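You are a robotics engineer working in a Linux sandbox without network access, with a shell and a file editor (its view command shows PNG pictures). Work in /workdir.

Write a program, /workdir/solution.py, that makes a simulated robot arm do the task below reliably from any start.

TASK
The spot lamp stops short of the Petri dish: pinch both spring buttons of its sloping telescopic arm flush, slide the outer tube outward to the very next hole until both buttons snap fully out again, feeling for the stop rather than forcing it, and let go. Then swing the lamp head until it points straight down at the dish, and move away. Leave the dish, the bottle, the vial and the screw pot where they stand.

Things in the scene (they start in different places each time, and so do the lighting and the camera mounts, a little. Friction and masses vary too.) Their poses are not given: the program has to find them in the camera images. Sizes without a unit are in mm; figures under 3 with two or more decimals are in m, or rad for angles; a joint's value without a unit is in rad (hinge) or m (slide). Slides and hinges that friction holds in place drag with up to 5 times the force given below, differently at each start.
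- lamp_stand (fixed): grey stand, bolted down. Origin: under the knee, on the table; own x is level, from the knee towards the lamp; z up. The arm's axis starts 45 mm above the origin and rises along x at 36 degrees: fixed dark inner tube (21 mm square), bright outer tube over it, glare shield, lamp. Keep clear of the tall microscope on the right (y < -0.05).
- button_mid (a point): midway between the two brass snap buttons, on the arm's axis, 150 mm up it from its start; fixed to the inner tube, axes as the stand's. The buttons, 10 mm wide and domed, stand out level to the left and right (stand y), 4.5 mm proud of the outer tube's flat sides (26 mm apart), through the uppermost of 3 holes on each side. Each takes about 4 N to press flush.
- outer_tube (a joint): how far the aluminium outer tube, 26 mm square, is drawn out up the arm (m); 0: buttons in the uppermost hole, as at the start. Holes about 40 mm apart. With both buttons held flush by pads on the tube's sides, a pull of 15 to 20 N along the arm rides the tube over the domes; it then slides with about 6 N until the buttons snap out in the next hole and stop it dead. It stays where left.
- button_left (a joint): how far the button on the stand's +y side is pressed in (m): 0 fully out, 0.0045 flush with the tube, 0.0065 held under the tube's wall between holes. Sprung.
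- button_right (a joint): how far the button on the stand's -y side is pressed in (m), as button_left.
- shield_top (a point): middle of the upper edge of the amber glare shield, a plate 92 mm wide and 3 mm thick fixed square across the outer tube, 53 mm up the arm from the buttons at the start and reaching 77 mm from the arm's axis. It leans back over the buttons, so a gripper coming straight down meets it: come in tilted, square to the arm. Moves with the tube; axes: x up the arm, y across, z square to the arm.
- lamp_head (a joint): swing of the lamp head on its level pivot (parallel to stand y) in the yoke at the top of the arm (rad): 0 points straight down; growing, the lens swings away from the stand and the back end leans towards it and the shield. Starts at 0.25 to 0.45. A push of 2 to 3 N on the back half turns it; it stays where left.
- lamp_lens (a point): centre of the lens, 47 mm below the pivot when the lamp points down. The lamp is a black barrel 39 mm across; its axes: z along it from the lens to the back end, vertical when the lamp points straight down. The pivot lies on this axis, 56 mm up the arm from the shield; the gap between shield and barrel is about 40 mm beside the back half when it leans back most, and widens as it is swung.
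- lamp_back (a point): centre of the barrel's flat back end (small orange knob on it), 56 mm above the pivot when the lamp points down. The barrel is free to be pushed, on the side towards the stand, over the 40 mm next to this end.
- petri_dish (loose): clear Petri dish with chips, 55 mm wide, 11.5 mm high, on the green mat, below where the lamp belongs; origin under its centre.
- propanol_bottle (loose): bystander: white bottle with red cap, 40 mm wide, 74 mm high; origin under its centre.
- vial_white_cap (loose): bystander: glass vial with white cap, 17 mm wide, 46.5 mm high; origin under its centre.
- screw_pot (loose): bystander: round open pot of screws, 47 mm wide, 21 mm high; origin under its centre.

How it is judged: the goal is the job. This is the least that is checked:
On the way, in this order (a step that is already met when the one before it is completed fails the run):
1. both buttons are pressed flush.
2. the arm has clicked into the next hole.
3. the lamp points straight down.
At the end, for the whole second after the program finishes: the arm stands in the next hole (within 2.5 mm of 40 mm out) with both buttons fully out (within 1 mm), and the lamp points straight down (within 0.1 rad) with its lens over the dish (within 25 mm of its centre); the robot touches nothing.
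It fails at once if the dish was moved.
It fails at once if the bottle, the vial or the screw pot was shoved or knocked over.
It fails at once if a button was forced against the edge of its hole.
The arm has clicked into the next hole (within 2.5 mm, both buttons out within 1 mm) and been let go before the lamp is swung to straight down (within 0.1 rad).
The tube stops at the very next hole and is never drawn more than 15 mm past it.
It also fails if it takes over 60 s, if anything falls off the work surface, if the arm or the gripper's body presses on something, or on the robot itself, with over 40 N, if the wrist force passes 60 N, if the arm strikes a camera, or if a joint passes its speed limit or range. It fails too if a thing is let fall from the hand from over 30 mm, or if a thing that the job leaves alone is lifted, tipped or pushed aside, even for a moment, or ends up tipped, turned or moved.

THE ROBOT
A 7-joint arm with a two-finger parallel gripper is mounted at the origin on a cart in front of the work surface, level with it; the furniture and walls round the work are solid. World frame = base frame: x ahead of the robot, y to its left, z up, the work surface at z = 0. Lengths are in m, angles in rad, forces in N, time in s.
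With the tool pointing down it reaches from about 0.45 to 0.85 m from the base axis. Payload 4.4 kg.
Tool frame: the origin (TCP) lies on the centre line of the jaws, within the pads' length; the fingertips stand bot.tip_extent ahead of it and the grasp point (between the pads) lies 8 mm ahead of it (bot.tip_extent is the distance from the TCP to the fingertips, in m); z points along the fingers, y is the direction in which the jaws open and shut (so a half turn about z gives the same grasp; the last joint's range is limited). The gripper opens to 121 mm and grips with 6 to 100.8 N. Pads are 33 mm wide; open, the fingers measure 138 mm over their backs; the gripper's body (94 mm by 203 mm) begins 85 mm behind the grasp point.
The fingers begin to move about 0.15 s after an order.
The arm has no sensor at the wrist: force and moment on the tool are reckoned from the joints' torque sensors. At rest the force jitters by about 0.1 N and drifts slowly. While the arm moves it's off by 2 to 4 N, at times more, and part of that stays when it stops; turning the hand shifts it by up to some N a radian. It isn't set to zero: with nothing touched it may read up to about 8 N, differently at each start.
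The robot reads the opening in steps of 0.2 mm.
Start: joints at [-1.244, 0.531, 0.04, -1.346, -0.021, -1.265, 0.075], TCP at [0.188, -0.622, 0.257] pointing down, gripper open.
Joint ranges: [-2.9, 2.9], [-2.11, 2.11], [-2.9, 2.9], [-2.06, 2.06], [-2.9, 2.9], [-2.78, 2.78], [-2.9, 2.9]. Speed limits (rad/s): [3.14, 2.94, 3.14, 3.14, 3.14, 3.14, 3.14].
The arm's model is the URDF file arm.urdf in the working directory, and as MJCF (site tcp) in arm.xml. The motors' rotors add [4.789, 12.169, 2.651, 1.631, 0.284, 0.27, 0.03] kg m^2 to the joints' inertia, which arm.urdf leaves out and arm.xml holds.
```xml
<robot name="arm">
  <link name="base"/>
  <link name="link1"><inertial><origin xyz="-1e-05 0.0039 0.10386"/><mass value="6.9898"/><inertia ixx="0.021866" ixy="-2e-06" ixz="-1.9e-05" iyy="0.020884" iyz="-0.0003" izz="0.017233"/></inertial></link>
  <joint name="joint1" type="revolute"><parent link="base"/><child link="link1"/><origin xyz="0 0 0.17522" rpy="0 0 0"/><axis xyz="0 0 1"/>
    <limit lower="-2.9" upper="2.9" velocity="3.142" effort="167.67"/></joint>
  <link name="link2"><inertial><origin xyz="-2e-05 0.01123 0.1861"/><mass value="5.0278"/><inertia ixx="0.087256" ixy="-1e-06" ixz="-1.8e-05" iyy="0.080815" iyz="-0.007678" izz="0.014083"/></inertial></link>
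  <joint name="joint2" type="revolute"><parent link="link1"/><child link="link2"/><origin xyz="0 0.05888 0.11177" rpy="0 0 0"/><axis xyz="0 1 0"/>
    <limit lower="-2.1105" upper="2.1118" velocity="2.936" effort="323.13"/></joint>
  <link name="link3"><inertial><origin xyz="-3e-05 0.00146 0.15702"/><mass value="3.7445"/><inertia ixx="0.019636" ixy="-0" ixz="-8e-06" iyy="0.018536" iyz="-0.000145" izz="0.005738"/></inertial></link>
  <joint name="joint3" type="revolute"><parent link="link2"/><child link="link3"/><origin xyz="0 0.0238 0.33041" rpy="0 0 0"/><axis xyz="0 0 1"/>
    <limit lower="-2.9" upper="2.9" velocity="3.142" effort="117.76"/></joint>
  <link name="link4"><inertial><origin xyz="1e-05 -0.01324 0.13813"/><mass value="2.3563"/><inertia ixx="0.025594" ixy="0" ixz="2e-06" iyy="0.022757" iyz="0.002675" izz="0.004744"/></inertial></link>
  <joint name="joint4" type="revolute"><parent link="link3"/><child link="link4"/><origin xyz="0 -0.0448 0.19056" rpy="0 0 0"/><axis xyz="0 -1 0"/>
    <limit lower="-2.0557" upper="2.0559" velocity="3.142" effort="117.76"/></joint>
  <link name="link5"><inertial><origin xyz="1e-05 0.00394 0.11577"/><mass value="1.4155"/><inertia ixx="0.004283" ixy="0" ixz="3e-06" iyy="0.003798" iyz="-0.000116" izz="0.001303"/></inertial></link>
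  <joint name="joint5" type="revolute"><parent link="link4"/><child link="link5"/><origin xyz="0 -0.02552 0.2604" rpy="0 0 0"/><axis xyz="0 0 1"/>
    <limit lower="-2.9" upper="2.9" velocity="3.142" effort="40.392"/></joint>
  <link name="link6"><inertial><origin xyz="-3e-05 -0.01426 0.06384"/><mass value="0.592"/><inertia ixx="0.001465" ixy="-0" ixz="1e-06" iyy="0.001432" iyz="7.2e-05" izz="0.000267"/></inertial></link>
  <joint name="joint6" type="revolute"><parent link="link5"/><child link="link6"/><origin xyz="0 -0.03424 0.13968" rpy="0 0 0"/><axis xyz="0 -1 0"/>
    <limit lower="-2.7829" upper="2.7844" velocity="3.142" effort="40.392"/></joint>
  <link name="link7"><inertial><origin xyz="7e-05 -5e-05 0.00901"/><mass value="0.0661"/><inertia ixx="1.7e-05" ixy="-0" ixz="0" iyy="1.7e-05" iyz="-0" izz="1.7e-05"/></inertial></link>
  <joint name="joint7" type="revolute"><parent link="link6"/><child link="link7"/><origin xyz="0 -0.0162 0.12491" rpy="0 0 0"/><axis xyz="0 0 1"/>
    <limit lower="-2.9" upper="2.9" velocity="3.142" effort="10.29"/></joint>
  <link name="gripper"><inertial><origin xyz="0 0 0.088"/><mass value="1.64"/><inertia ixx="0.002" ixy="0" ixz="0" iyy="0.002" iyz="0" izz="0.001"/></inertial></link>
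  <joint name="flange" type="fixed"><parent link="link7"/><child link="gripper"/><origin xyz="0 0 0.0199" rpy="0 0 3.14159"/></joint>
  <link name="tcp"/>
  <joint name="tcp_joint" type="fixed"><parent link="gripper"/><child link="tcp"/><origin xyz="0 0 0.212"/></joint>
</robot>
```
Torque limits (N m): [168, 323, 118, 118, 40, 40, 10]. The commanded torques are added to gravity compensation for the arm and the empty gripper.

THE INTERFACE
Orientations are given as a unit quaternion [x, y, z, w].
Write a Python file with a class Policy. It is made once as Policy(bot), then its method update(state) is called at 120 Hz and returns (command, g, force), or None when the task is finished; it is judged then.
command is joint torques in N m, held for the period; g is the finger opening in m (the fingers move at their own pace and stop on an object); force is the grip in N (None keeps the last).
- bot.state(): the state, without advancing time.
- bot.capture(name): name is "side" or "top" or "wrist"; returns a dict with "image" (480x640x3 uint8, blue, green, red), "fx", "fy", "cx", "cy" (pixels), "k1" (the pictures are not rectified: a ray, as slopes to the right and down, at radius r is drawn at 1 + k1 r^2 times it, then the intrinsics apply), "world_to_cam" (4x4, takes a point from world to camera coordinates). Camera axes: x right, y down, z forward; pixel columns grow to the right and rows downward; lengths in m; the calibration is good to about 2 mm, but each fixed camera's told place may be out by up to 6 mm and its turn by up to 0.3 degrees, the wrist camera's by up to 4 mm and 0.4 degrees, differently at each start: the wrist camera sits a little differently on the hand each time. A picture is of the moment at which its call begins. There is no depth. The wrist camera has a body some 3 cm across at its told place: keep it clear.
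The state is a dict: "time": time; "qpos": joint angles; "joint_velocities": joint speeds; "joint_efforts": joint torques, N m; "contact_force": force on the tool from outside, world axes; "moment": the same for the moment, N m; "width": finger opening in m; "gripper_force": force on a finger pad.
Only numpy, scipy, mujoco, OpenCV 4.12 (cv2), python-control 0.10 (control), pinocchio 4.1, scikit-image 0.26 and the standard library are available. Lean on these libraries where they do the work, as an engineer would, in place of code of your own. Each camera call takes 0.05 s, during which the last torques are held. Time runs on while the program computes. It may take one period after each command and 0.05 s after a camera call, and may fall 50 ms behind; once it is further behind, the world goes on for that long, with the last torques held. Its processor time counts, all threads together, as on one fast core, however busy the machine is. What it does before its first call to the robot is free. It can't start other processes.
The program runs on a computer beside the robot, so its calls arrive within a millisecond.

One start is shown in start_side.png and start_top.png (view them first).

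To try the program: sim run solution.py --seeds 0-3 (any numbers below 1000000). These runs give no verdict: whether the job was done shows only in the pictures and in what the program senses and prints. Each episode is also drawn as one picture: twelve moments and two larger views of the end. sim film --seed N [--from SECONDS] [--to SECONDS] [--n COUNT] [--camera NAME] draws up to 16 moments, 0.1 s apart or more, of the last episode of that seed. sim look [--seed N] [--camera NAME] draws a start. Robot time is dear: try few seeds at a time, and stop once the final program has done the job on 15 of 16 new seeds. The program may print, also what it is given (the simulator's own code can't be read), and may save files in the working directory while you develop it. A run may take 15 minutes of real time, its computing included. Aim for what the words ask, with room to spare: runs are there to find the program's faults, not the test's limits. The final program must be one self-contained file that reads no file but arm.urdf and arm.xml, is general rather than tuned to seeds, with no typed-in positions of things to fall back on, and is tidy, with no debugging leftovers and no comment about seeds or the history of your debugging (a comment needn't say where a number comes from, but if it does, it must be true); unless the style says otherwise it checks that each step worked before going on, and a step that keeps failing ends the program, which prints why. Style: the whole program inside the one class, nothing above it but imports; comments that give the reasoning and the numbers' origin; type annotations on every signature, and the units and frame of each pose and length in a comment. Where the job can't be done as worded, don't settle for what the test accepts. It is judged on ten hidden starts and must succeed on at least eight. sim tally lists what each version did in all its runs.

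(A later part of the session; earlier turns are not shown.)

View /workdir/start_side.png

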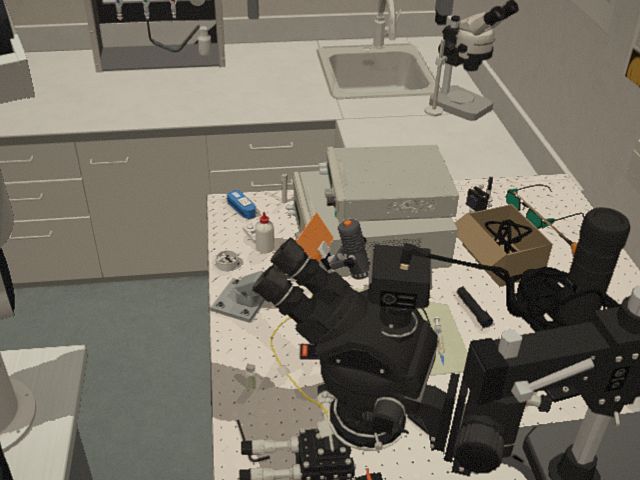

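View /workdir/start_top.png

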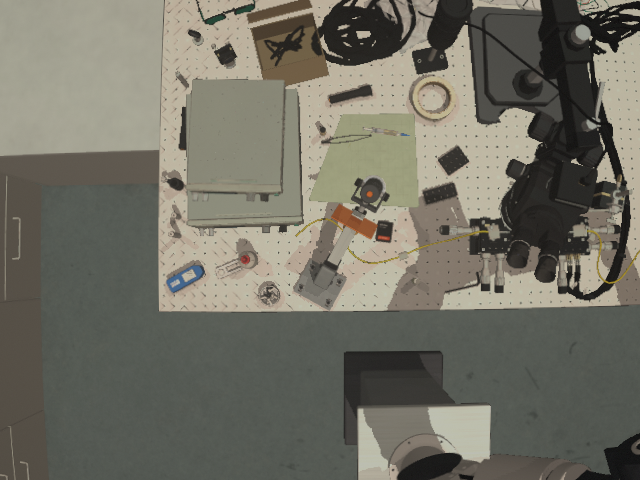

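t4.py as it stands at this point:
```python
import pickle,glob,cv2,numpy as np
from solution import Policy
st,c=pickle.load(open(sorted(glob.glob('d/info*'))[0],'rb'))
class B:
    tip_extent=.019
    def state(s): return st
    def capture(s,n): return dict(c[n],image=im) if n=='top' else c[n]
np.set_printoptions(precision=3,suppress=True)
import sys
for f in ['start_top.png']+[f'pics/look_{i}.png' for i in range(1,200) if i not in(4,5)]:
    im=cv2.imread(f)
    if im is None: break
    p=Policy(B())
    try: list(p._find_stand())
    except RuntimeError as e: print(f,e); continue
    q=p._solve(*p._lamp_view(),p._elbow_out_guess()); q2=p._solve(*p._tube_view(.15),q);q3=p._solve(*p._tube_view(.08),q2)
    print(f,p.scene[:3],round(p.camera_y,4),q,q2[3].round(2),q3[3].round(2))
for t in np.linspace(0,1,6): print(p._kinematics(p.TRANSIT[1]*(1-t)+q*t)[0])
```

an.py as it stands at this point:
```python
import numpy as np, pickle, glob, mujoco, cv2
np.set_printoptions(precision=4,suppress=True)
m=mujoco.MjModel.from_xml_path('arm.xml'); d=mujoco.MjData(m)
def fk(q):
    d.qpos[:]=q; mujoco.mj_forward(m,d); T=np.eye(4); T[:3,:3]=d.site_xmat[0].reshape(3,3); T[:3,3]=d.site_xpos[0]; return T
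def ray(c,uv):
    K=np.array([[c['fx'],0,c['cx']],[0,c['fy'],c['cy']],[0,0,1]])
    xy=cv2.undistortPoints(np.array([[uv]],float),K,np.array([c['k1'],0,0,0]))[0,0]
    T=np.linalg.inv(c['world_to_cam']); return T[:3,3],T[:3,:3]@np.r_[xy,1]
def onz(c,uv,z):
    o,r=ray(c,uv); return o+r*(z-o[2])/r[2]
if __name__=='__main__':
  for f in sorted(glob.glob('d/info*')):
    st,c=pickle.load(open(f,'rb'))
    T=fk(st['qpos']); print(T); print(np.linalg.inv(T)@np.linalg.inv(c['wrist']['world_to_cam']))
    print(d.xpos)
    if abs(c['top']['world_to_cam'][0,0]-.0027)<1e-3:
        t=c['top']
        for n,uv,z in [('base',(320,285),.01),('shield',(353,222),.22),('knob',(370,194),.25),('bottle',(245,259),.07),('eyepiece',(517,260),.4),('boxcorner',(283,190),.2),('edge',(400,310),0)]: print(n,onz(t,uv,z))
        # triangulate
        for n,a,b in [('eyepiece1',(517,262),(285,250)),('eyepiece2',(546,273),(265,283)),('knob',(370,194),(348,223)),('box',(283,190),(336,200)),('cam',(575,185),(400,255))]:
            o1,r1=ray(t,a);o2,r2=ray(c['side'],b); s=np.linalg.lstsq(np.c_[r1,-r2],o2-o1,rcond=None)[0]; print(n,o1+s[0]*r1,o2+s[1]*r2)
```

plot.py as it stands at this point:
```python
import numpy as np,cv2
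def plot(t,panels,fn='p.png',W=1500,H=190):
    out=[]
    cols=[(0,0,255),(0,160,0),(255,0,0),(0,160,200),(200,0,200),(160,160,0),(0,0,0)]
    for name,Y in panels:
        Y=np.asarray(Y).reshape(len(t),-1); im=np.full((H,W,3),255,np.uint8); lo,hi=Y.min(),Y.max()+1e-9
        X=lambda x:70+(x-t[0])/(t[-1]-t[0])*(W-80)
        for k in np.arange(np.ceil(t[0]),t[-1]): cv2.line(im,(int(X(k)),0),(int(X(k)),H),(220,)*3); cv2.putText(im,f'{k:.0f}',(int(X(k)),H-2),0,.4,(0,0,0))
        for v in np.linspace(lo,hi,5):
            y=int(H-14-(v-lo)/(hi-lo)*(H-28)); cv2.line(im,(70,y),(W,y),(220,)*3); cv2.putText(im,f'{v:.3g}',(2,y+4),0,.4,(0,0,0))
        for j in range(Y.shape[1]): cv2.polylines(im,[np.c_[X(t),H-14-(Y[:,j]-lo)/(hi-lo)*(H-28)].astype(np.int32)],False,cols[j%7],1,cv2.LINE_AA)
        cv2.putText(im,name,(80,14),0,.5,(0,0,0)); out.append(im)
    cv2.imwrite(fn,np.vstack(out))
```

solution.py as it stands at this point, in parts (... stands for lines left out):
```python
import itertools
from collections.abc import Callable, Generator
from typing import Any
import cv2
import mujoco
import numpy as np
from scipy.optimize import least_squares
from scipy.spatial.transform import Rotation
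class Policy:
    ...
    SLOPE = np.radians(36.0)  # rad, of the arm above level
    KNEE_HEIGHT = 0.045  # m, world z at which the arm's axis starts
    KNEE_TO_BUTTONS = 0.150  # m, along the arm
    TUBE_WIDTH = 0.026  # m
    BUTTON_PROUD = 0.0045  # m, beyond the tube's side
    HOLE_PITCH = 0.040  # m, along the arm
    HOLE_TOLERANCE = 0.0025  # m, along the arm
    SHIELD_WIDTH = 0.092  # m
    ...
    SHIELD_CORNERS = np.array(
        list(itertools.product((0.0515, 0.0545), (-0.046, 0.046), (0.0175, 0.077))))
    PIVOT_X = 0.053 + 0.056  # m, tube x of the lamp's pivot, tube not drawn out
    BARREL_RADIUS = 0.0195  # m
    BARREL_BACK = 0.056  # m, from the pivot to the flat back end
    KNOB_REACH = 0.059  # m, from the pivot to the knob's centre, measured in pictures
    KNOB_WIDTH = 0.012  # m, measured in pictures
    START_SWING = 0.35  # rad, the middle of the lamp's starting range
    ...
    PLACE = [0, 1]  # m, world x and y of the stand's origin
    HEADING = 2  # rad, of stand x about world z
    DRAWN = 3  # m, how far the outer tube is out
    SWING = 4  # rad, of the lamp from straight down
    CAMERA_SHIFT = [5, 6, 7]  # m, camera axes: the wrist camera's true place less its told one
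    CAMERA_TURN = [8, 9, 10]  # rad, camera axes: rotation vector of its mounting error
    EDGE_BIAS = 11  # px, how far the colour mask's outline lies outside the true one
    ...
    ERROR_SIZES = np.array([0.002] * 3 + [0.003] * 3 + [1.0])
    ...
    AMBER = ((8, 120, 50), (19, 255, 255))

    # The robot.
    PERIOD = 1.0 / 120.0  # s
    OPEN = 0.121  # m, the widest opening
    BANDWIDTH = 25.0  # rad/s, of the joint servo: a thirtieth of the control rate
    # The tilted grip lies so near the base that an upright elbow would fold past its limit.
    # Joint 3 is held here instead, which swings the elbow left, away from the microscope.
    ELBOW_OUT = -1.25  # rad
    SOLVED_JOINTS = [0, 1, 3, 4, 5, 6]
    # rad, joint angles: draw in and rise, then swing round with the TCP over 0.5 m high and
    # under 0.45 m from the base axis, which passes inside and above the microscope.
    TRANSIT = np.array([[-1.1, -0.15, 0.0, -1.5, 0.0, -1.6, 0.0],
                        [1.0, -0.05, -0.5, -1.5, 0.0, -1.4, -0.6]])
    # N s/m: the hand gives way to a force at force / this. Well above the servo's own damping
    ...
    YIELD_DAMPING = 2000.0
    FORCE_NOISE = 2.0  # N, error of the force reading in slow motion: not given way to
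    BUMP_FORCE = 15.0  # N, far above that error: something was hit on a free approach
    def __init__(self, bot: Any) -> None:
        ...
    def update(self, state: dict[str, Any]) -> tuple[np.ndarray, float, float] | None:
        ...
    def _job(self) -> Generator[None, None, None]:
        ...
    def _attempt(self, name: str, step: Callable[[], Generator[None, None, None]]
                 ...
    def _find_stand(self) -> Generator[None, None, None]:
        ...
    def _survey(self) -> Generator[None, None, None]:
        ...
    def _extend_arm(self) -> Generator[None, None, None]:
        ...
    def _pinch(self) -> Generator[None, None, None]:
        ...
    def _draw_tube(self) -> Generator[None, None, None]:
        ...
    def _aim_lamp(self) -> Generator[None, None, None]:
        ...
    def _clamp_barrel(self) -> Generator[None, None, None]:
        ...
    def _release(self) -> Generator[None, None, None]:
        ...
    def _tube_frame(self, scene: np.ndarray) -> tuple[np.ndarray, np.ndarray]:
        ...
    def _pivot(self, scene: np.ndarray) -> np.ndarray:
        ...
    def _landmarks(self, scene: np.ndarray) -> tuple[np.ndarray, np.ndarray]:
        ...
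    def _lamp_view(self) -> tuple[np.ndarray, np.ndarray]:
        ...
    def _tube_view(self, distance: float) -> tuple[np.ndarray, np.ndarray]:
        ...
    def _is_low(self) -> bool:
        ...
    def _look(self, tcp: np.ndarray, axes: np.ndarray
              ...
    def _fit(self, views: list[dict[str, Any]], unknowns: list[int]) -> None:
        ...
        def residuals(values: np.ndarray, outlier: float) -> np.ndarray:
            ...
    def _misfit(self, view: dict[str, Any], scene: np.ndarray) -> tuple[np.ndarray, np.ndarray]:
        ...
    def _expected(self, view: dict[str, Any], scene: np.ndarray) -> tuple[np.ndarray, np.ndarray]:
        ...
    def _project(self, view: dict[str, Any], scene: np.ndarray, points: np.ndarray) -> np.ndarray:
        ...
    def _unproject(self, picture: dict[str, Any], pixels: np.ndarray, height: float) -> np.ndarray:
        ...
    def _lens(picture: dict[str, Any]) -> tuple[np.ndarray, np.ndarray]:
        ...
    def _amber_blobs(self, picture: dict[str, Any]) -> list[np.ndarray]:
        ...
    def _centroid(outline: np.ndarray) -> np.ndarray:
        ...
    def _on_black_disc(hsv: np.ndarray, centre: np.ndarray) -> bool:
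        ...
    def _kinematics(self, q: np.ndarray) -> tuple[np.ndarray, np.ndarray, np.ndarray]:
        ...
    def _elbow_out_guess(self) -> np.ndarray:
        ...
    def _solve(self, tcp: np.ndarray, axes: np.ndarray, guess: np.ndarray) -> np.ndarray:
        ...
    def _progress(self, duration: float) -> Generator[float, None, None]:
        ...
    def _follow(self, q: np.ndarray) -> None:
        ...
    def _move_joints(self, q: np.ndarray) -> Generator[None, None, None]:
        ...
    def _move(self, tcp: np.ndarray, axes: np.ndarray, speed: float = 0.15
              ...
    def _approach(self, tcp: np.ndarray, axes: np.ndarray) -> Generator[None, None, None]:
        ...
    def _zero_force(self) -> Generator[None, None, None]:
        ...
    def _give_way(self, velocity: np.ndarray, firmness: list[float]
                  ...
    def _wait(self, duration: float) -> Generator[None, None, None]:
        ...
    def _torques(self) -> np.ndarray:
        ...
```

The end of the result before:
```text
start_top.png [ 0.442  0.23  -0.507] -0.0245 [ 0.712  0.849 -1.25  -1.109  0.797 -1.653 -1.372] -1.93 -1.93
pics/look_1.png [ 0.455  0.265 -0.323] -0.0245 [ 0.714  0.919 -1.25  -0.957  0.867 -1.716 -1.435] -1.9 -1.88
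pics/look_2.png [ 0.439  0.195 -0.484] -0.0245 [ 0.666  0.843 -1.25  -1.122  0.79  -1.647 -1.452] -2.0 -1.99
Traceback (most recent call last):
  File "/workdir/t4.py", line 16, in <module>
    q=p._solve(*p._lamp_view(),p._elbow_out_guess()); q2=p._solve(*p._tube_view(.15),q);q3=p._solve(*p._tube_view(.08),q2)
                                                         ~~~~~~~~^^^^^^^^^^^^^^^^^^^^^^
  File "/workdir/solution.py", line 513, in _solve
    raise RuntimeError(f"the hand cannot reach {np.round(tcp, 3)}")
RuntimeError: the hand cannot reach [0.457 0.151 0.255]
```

```bash
cd /workdir; cat > t5.py <<'E'
import pickle,glob,cv2,numpy as np,itertools
from solution import Policy
st,c=pickle.load(open(sorted(glob.glob('d/info*'))[0],'rb'))
class B:
    tip_extent=.019
    def state(s): return st
np.set_printoptions(precision=2,suppress=True,linewidth=200)
p=Policy(B()); p.camera_y=-.0245; p.model.jnt_range[:]=[-4,4]
for e in (-1.25,-1.5,-1.7):
  p.ELBOW_OUT=e; print(e)
  for x,y,h in [(.42,.18,-.25),(.43,.19,-.35),(.44,.19,-.55),(.46,.23,-.4),(.5,.29,-.6)]:
    p.scene[:3]=x,y,h
    q=p._solve(*p._lamp_view(),p._elbow_out_guess()); o=[]
    for d in (.15,.08,0):
        q=p._solve(*p._tube_view(d),q); o.append(q); J=p._kinematics(q)[2]
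    print(' ',*o,np.linalg.svd(J[:,p.SOLVED_JOINTS])[1][-1].round(2),p.data.xpos[4],p.data.xpos[6])
E
python t5.py
```

```text
-1.25
  [ 1.73  0.58 -1.25 -2.13  0.17 -0.38  0.77] [ 1.48  0.79 -1.25 -2.07  0.95 -0.38 -0.04] [ 1.27  0.99 -1.25 -2.03  1.5  -0.49 -0.58] 0.09 [0.06 0.41 0.61] [0.34 0.19 0.43]
  [ 1.7   0.66 -1.25 -2.07  0.23 -0.46  0.82] [ 1.48  0.84 -1.25 -2.03  0.83 -0.42  0.21] [ 1.29  1.03 -1.25 -1.99  1.35 -0.48 -0.31] 0.09 [0.05 0.43 0.59] [0.35 0.21 0.42]
  [ 1.66  0.74 -1.25 -1.99  0.23 -0.59  0.99] [ 1.48  0.91 -1.25 -1.98  0.64 -0.5   0.58] [ 1.3   1.08 -1.25 -1.96  1.11 -0.49  0.13] 0.1 [0.05 0.44 0.57] [0.36 0.23 0.42]
  [ 1.63  0.78 -1.25 -1.93  0.38 -0.56  0.75] [ 1.47  0.93 -1.25 -1.91  0.78 -0.51  0.36] [ 1.31  1.09 -1.25 -1.88  1.19 -0.52 -0.02] 0.11 [0.05 0.45 0.56] [0.38 0.26 0.42]
  [ 1.54  0.95 -1.25 -1.68  0.41 -0.8   0.96] [ 1.44  1.06 -1.25 -1.7   0.62 -0.72  0.78] [ 1.32  1.19 -1.25 -1.7   0.88 -0.66  0.56] 0.17 [0.05 0.47 0.52] [0.42 0.33 0.42]
-1.5
  [ 1.66  0.85 -1.5  -2.05  0.92 -0.59  0.02] [ 1.44  1.04 -1.5  -2.04  1.36 -0.68 -0.41] [ 1.26  1.24 -1.5  -2.03  1.68 -0.83 -0.66] 0.14 [0.07 0.48 0.5 ] [0.34 0.19 0.43]
  [ 1.65  0.92 -1.5  -2.    0.87 -0.64  0.19] [ 1.45  1.09 -1.5  -2.    1.26 -0.7  -0.19] [ 1.28  1.27 -1.5  -1.99  1.59 -0.8  -0.45] 0.14 [0.06 0.49 0.48] [0.35 0.21 0.43]
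  [ 1.61  1.   -1.5  -1.93  0.77 -0.74  0.47] [ 1.45  1.15 -1.5  -1.94  1.1  -0.74  0.16] [ 1.29  1.31 -1.5  -1.94  1.42 -0.79 -0.11] 0.15 [0.06 0.49 0.46] [0.36 0.23 0.42]
  [ 1.59  1.02 -1.5  -1.87  0.88 -0.74  0.29] [ 1.44  1.16 -1.5  -1.88  1.19 -0.76  0.02] [ 1.3   1.32 -1.5  -1.87  1.47 -0.81 -0.2 ] 0.16 [0.06 0.5  0.46] [0.38 0.26 0.42]
  [ 1.52  1.15 -1.5  -1.64  0.79 -0.95  0.65] [ 1.42  1.26 -1.5  -1.67  0.99 -0.9   0.49] [ 1.31  1.39 -1.5  -1.67  1.21 -0.88  0.32] 0.19 [0.05 0.51 0.42] [0.42 0.33 0.42]
-1.7
  [ 1.56  1.08 -1.7  -2.03  1.25 -0.85 -0.3 ] [ 1.37  1.25 -1.7  -2.05  1.54 -0.98 -0.54] [ 1.2   1.46 -1.7  -2.04  1.79 -1.12 -0.67] 0.17 [0.1  0.51 0.39] [0.34 0.19 0.43]
  [ 1.55  1.13 -1.7  -1.98  1.19 -0.88 -0.12] [ 1.38  1.29 -1.7  -2.    1.47 -0.97 -0.35] [ 1.22  1.48 -1.7  -1.99  1.72 -1.08 -0.49] 0.17 [0.09 0.51 0.38] [0.35 0.21 0.43]
  [ 1.53  1.2  -1.7  -1.91  1.07 -0.94  0.18] [ 1.38  1.34 -1.7  -1.94  1.33 -0.98 -0.03] [ 1.23  1.51 -1.7  -1.94  1.58 -1.05 -0.2 ] 0.18 [0.09 0.52 0.36] [0.36 0.23 0.42]
  [ 1.52  1.21 -1.7  -1.86  1.17 -0.96  0.04] [ 1.38  1.35 -1.7  -1.88  1.4  -1.   -0.14] [ 1.25  1.51 -1.7  -1.87  1.63 -1.07 -0.27] 0.19 [0.08 0.52 0.36] [0.38 0.25 0.42]
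  [ 1.46  1.32 -1.7  -1.63  1.04 -1.11  0.45] [ 1.37  1.43 -1.7  -1.66  1.22 -1.09  0.33] [ 1.26  1.56 -1.7  -1.67  1.42 -1.08  0.21] 0.21 [0.07 0.52 0.34] [0.42 0.33 0.42]
```

```bash
cd /workdir; sed -i 's/ELBOW_OUT = -1.25/ELBOW_OUT = -1.5/' solution.py; python t4.py; cat solution.py tail.py > dev.py; sim run dev.py --seeds 2; cat > pl.py <<'E'
from an import *; from plot import plot; import sys
from scipy.spatial.transform import Rotation as Ro
f=sorted(glob.glob('d/ex_*'))[-1] if len(sys.argv)<2 else sorted(glob.glob(f'd/ex_*_{sys.argv[1]}.pkl'))[-1]
log,pics,fits=pickle.load(open(f,'rb')); L=np.array(log); 
k=np.where(L[:,38]>0)[0]; L=L[max(k[0]-200,0):k[-1]+100] if len(k) else L
t=L[:,0]; T=np.array([fk(a) for a in L[:,1:8]]); Tr=np.array([fk(a) for a in L[:,15:22]])
R=T[:,:3,:3]; loc=lambda v:np.einsum('nij,ni->nj',R,v)
sc=L[-1,39:]; A=Ro.from_euler('ZY',[sc[2],-np.radians(36)]).as_matrix(); o=np.r_[sc[:2],.045]+.15*A[:,0]
P=(T[:,:3,3]-o)@A*1e3
plot(t,[('tube x',np.clip(P[:,0],-10,50)),('tube y z',np.clip(P[:,1:]-[0,6],-4,4)),('err tool',loc(Tr[:,:3,3]-T[:,:3,3])*1e3),('F tool',loc(L[:,29:32])),('Mo',loc(L[:,32:35])),('w',np.clip(L[:,[35,37]]*1e3,20,100)),('gf',L[:,36])])
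ims=[c['image'] for n,st,c in pics[2:]]
while len(ims)%3: ims.append(ims[0]*0)
cv2.imwrite('m.png',np.vstack([np.hstack(ims[i:i+3]) for i in range(0,len(ims),3)]))
E
python pl.py
```

View /workdir/p.png

View /workdir/m.png

```text
start_top.png [ 0.442  0.23  -0.507] -0.0245 [ 0.697  0.985 -1.5   -1.093  1.014 -1.774 -1.496] -1.87 -1.89
pics/look_1.png [ 0.455  0.265 -0.323] -0.0245 [ 0.7    1.034 -1.5   -0.943  1.088 -1.825 -1.534] -1.85 -1.85
pics/look_2.png [ 0.439  0.195 -0.484] -0.0245 [ 0.651  0.98  -1.5   -1.106  1.007 -1.769 -1.578] -1.94 -1.95
pics/look_3.png [ 0.435  0.186 -0.386] -0.0245 [ 0.646  0.989 -1.5   -1.082  1.019 -1.778 -1.659] -1.99 -1.99
pics/look_6.png [ 0.424  0.221 -0.497] -0.0245 [ 0.721  0.965 -1.5   -1.145  0.987 -1.754 -1.531] -1.92 -1.94
pics/look_7.png [ 0.442  0.244 -0.473] -0.0245 [ 0.712  0.994 -1.5   -1.069  1.026 -1.783 -1.493] -1.86 -1.88
pics/look_8.png [ 0.446  0.21  -0.471] -0.0245 [ 0.659  0.992 -1.5   -1.073  1.024 -1.781 -1.552] -1.91 -1.92
pics/look_9.png [ 0.455  0.272 -0.51 ] -0.0245 [ 0.722  1.008 -1.5   -1.029  1.046 -1.797 -1.408] -1.78 -1.8
pics/look_10.png [ 0.429  0.261 -0.339] -0.0245 [ 0.753  1.006 -1.5   -1.035  1.043 -1.795 -1.554] -1.89 -1.9
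pics/look_11.png [ 0.447  0.183 -0.355] -0.0245 [ 0.618  1.006 -1.5   -1.034  1.043 -1.795 -1.673] -1.97 -1.97
pics/look_12.png [ 0.453  0.213 -0.508] -0.0245 [ 0.651  0.994 -1.5   -1.068  1.027 -1.783 -1.518] -1.88 -1.89
pics/look_13.png [ 0.408  0.209 -0.528] -0.0245 [ 0.735  0.939 -1.5   -1.207  0.953 -1.728 -1.542] -1.96 -1.98
[0.408 0.162 0.508]
[0.428 0.138 0.458]
[0.451 0.118 0.423]
[0.479 0.1   0.398]
[0.513 0.087 0.378]
[0.552 0.079 0.357]
seed 2: ran (25.57 s)
  peaks (forces smoothed over 0.04 s; joint_speed as a share of its limit): {'wrist_N': 19.14, 'joint_speed': 0.68}
  printed:
    7.5 fit 0.040 [ 0.455   0.2019 -0.5337  0.      0.3528 -0.0011 -0.0024 -0.002  -0.0011  0.002   0.0002 -1.2626] [(0.31, 0.19), (0.25, 0.17)]
    8.4 fit 0.036 [ 0.4549  0.2017 -0.5328  0.      0.3481 -0.0008 -0.0017 -0.0032 -0.0024  0.0025  0.0003 -1.1467] [(0.29, 0.21), (0.23, 0.14), (0.19, 0.16)]
    20.2 release w=0.0259 gf=70.0 tube [38.3089 -0.1757  5.9689] pivot [ -0.1757 -94.1127  60.9988] drawn 0.0413
    Trouble drawing out the arm: the wrist picture shows no knob where it should be
    Trouble drawing out the arm: the wrist picture shows no knob where it should be
    Trouble drawing out the arm: the wrist picture shows no knob where it should be
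    Giving up: drawing out the arm failed three times
    saved 1390
seed 2 drawn, picture: /workdir/pics/film_4_2.png
1 run
[ WARN:0@0.380] global loadsave.cpp:275 findDecoder imread_('pics/look_14.png'): can't open/read file: check file path/integrity
```

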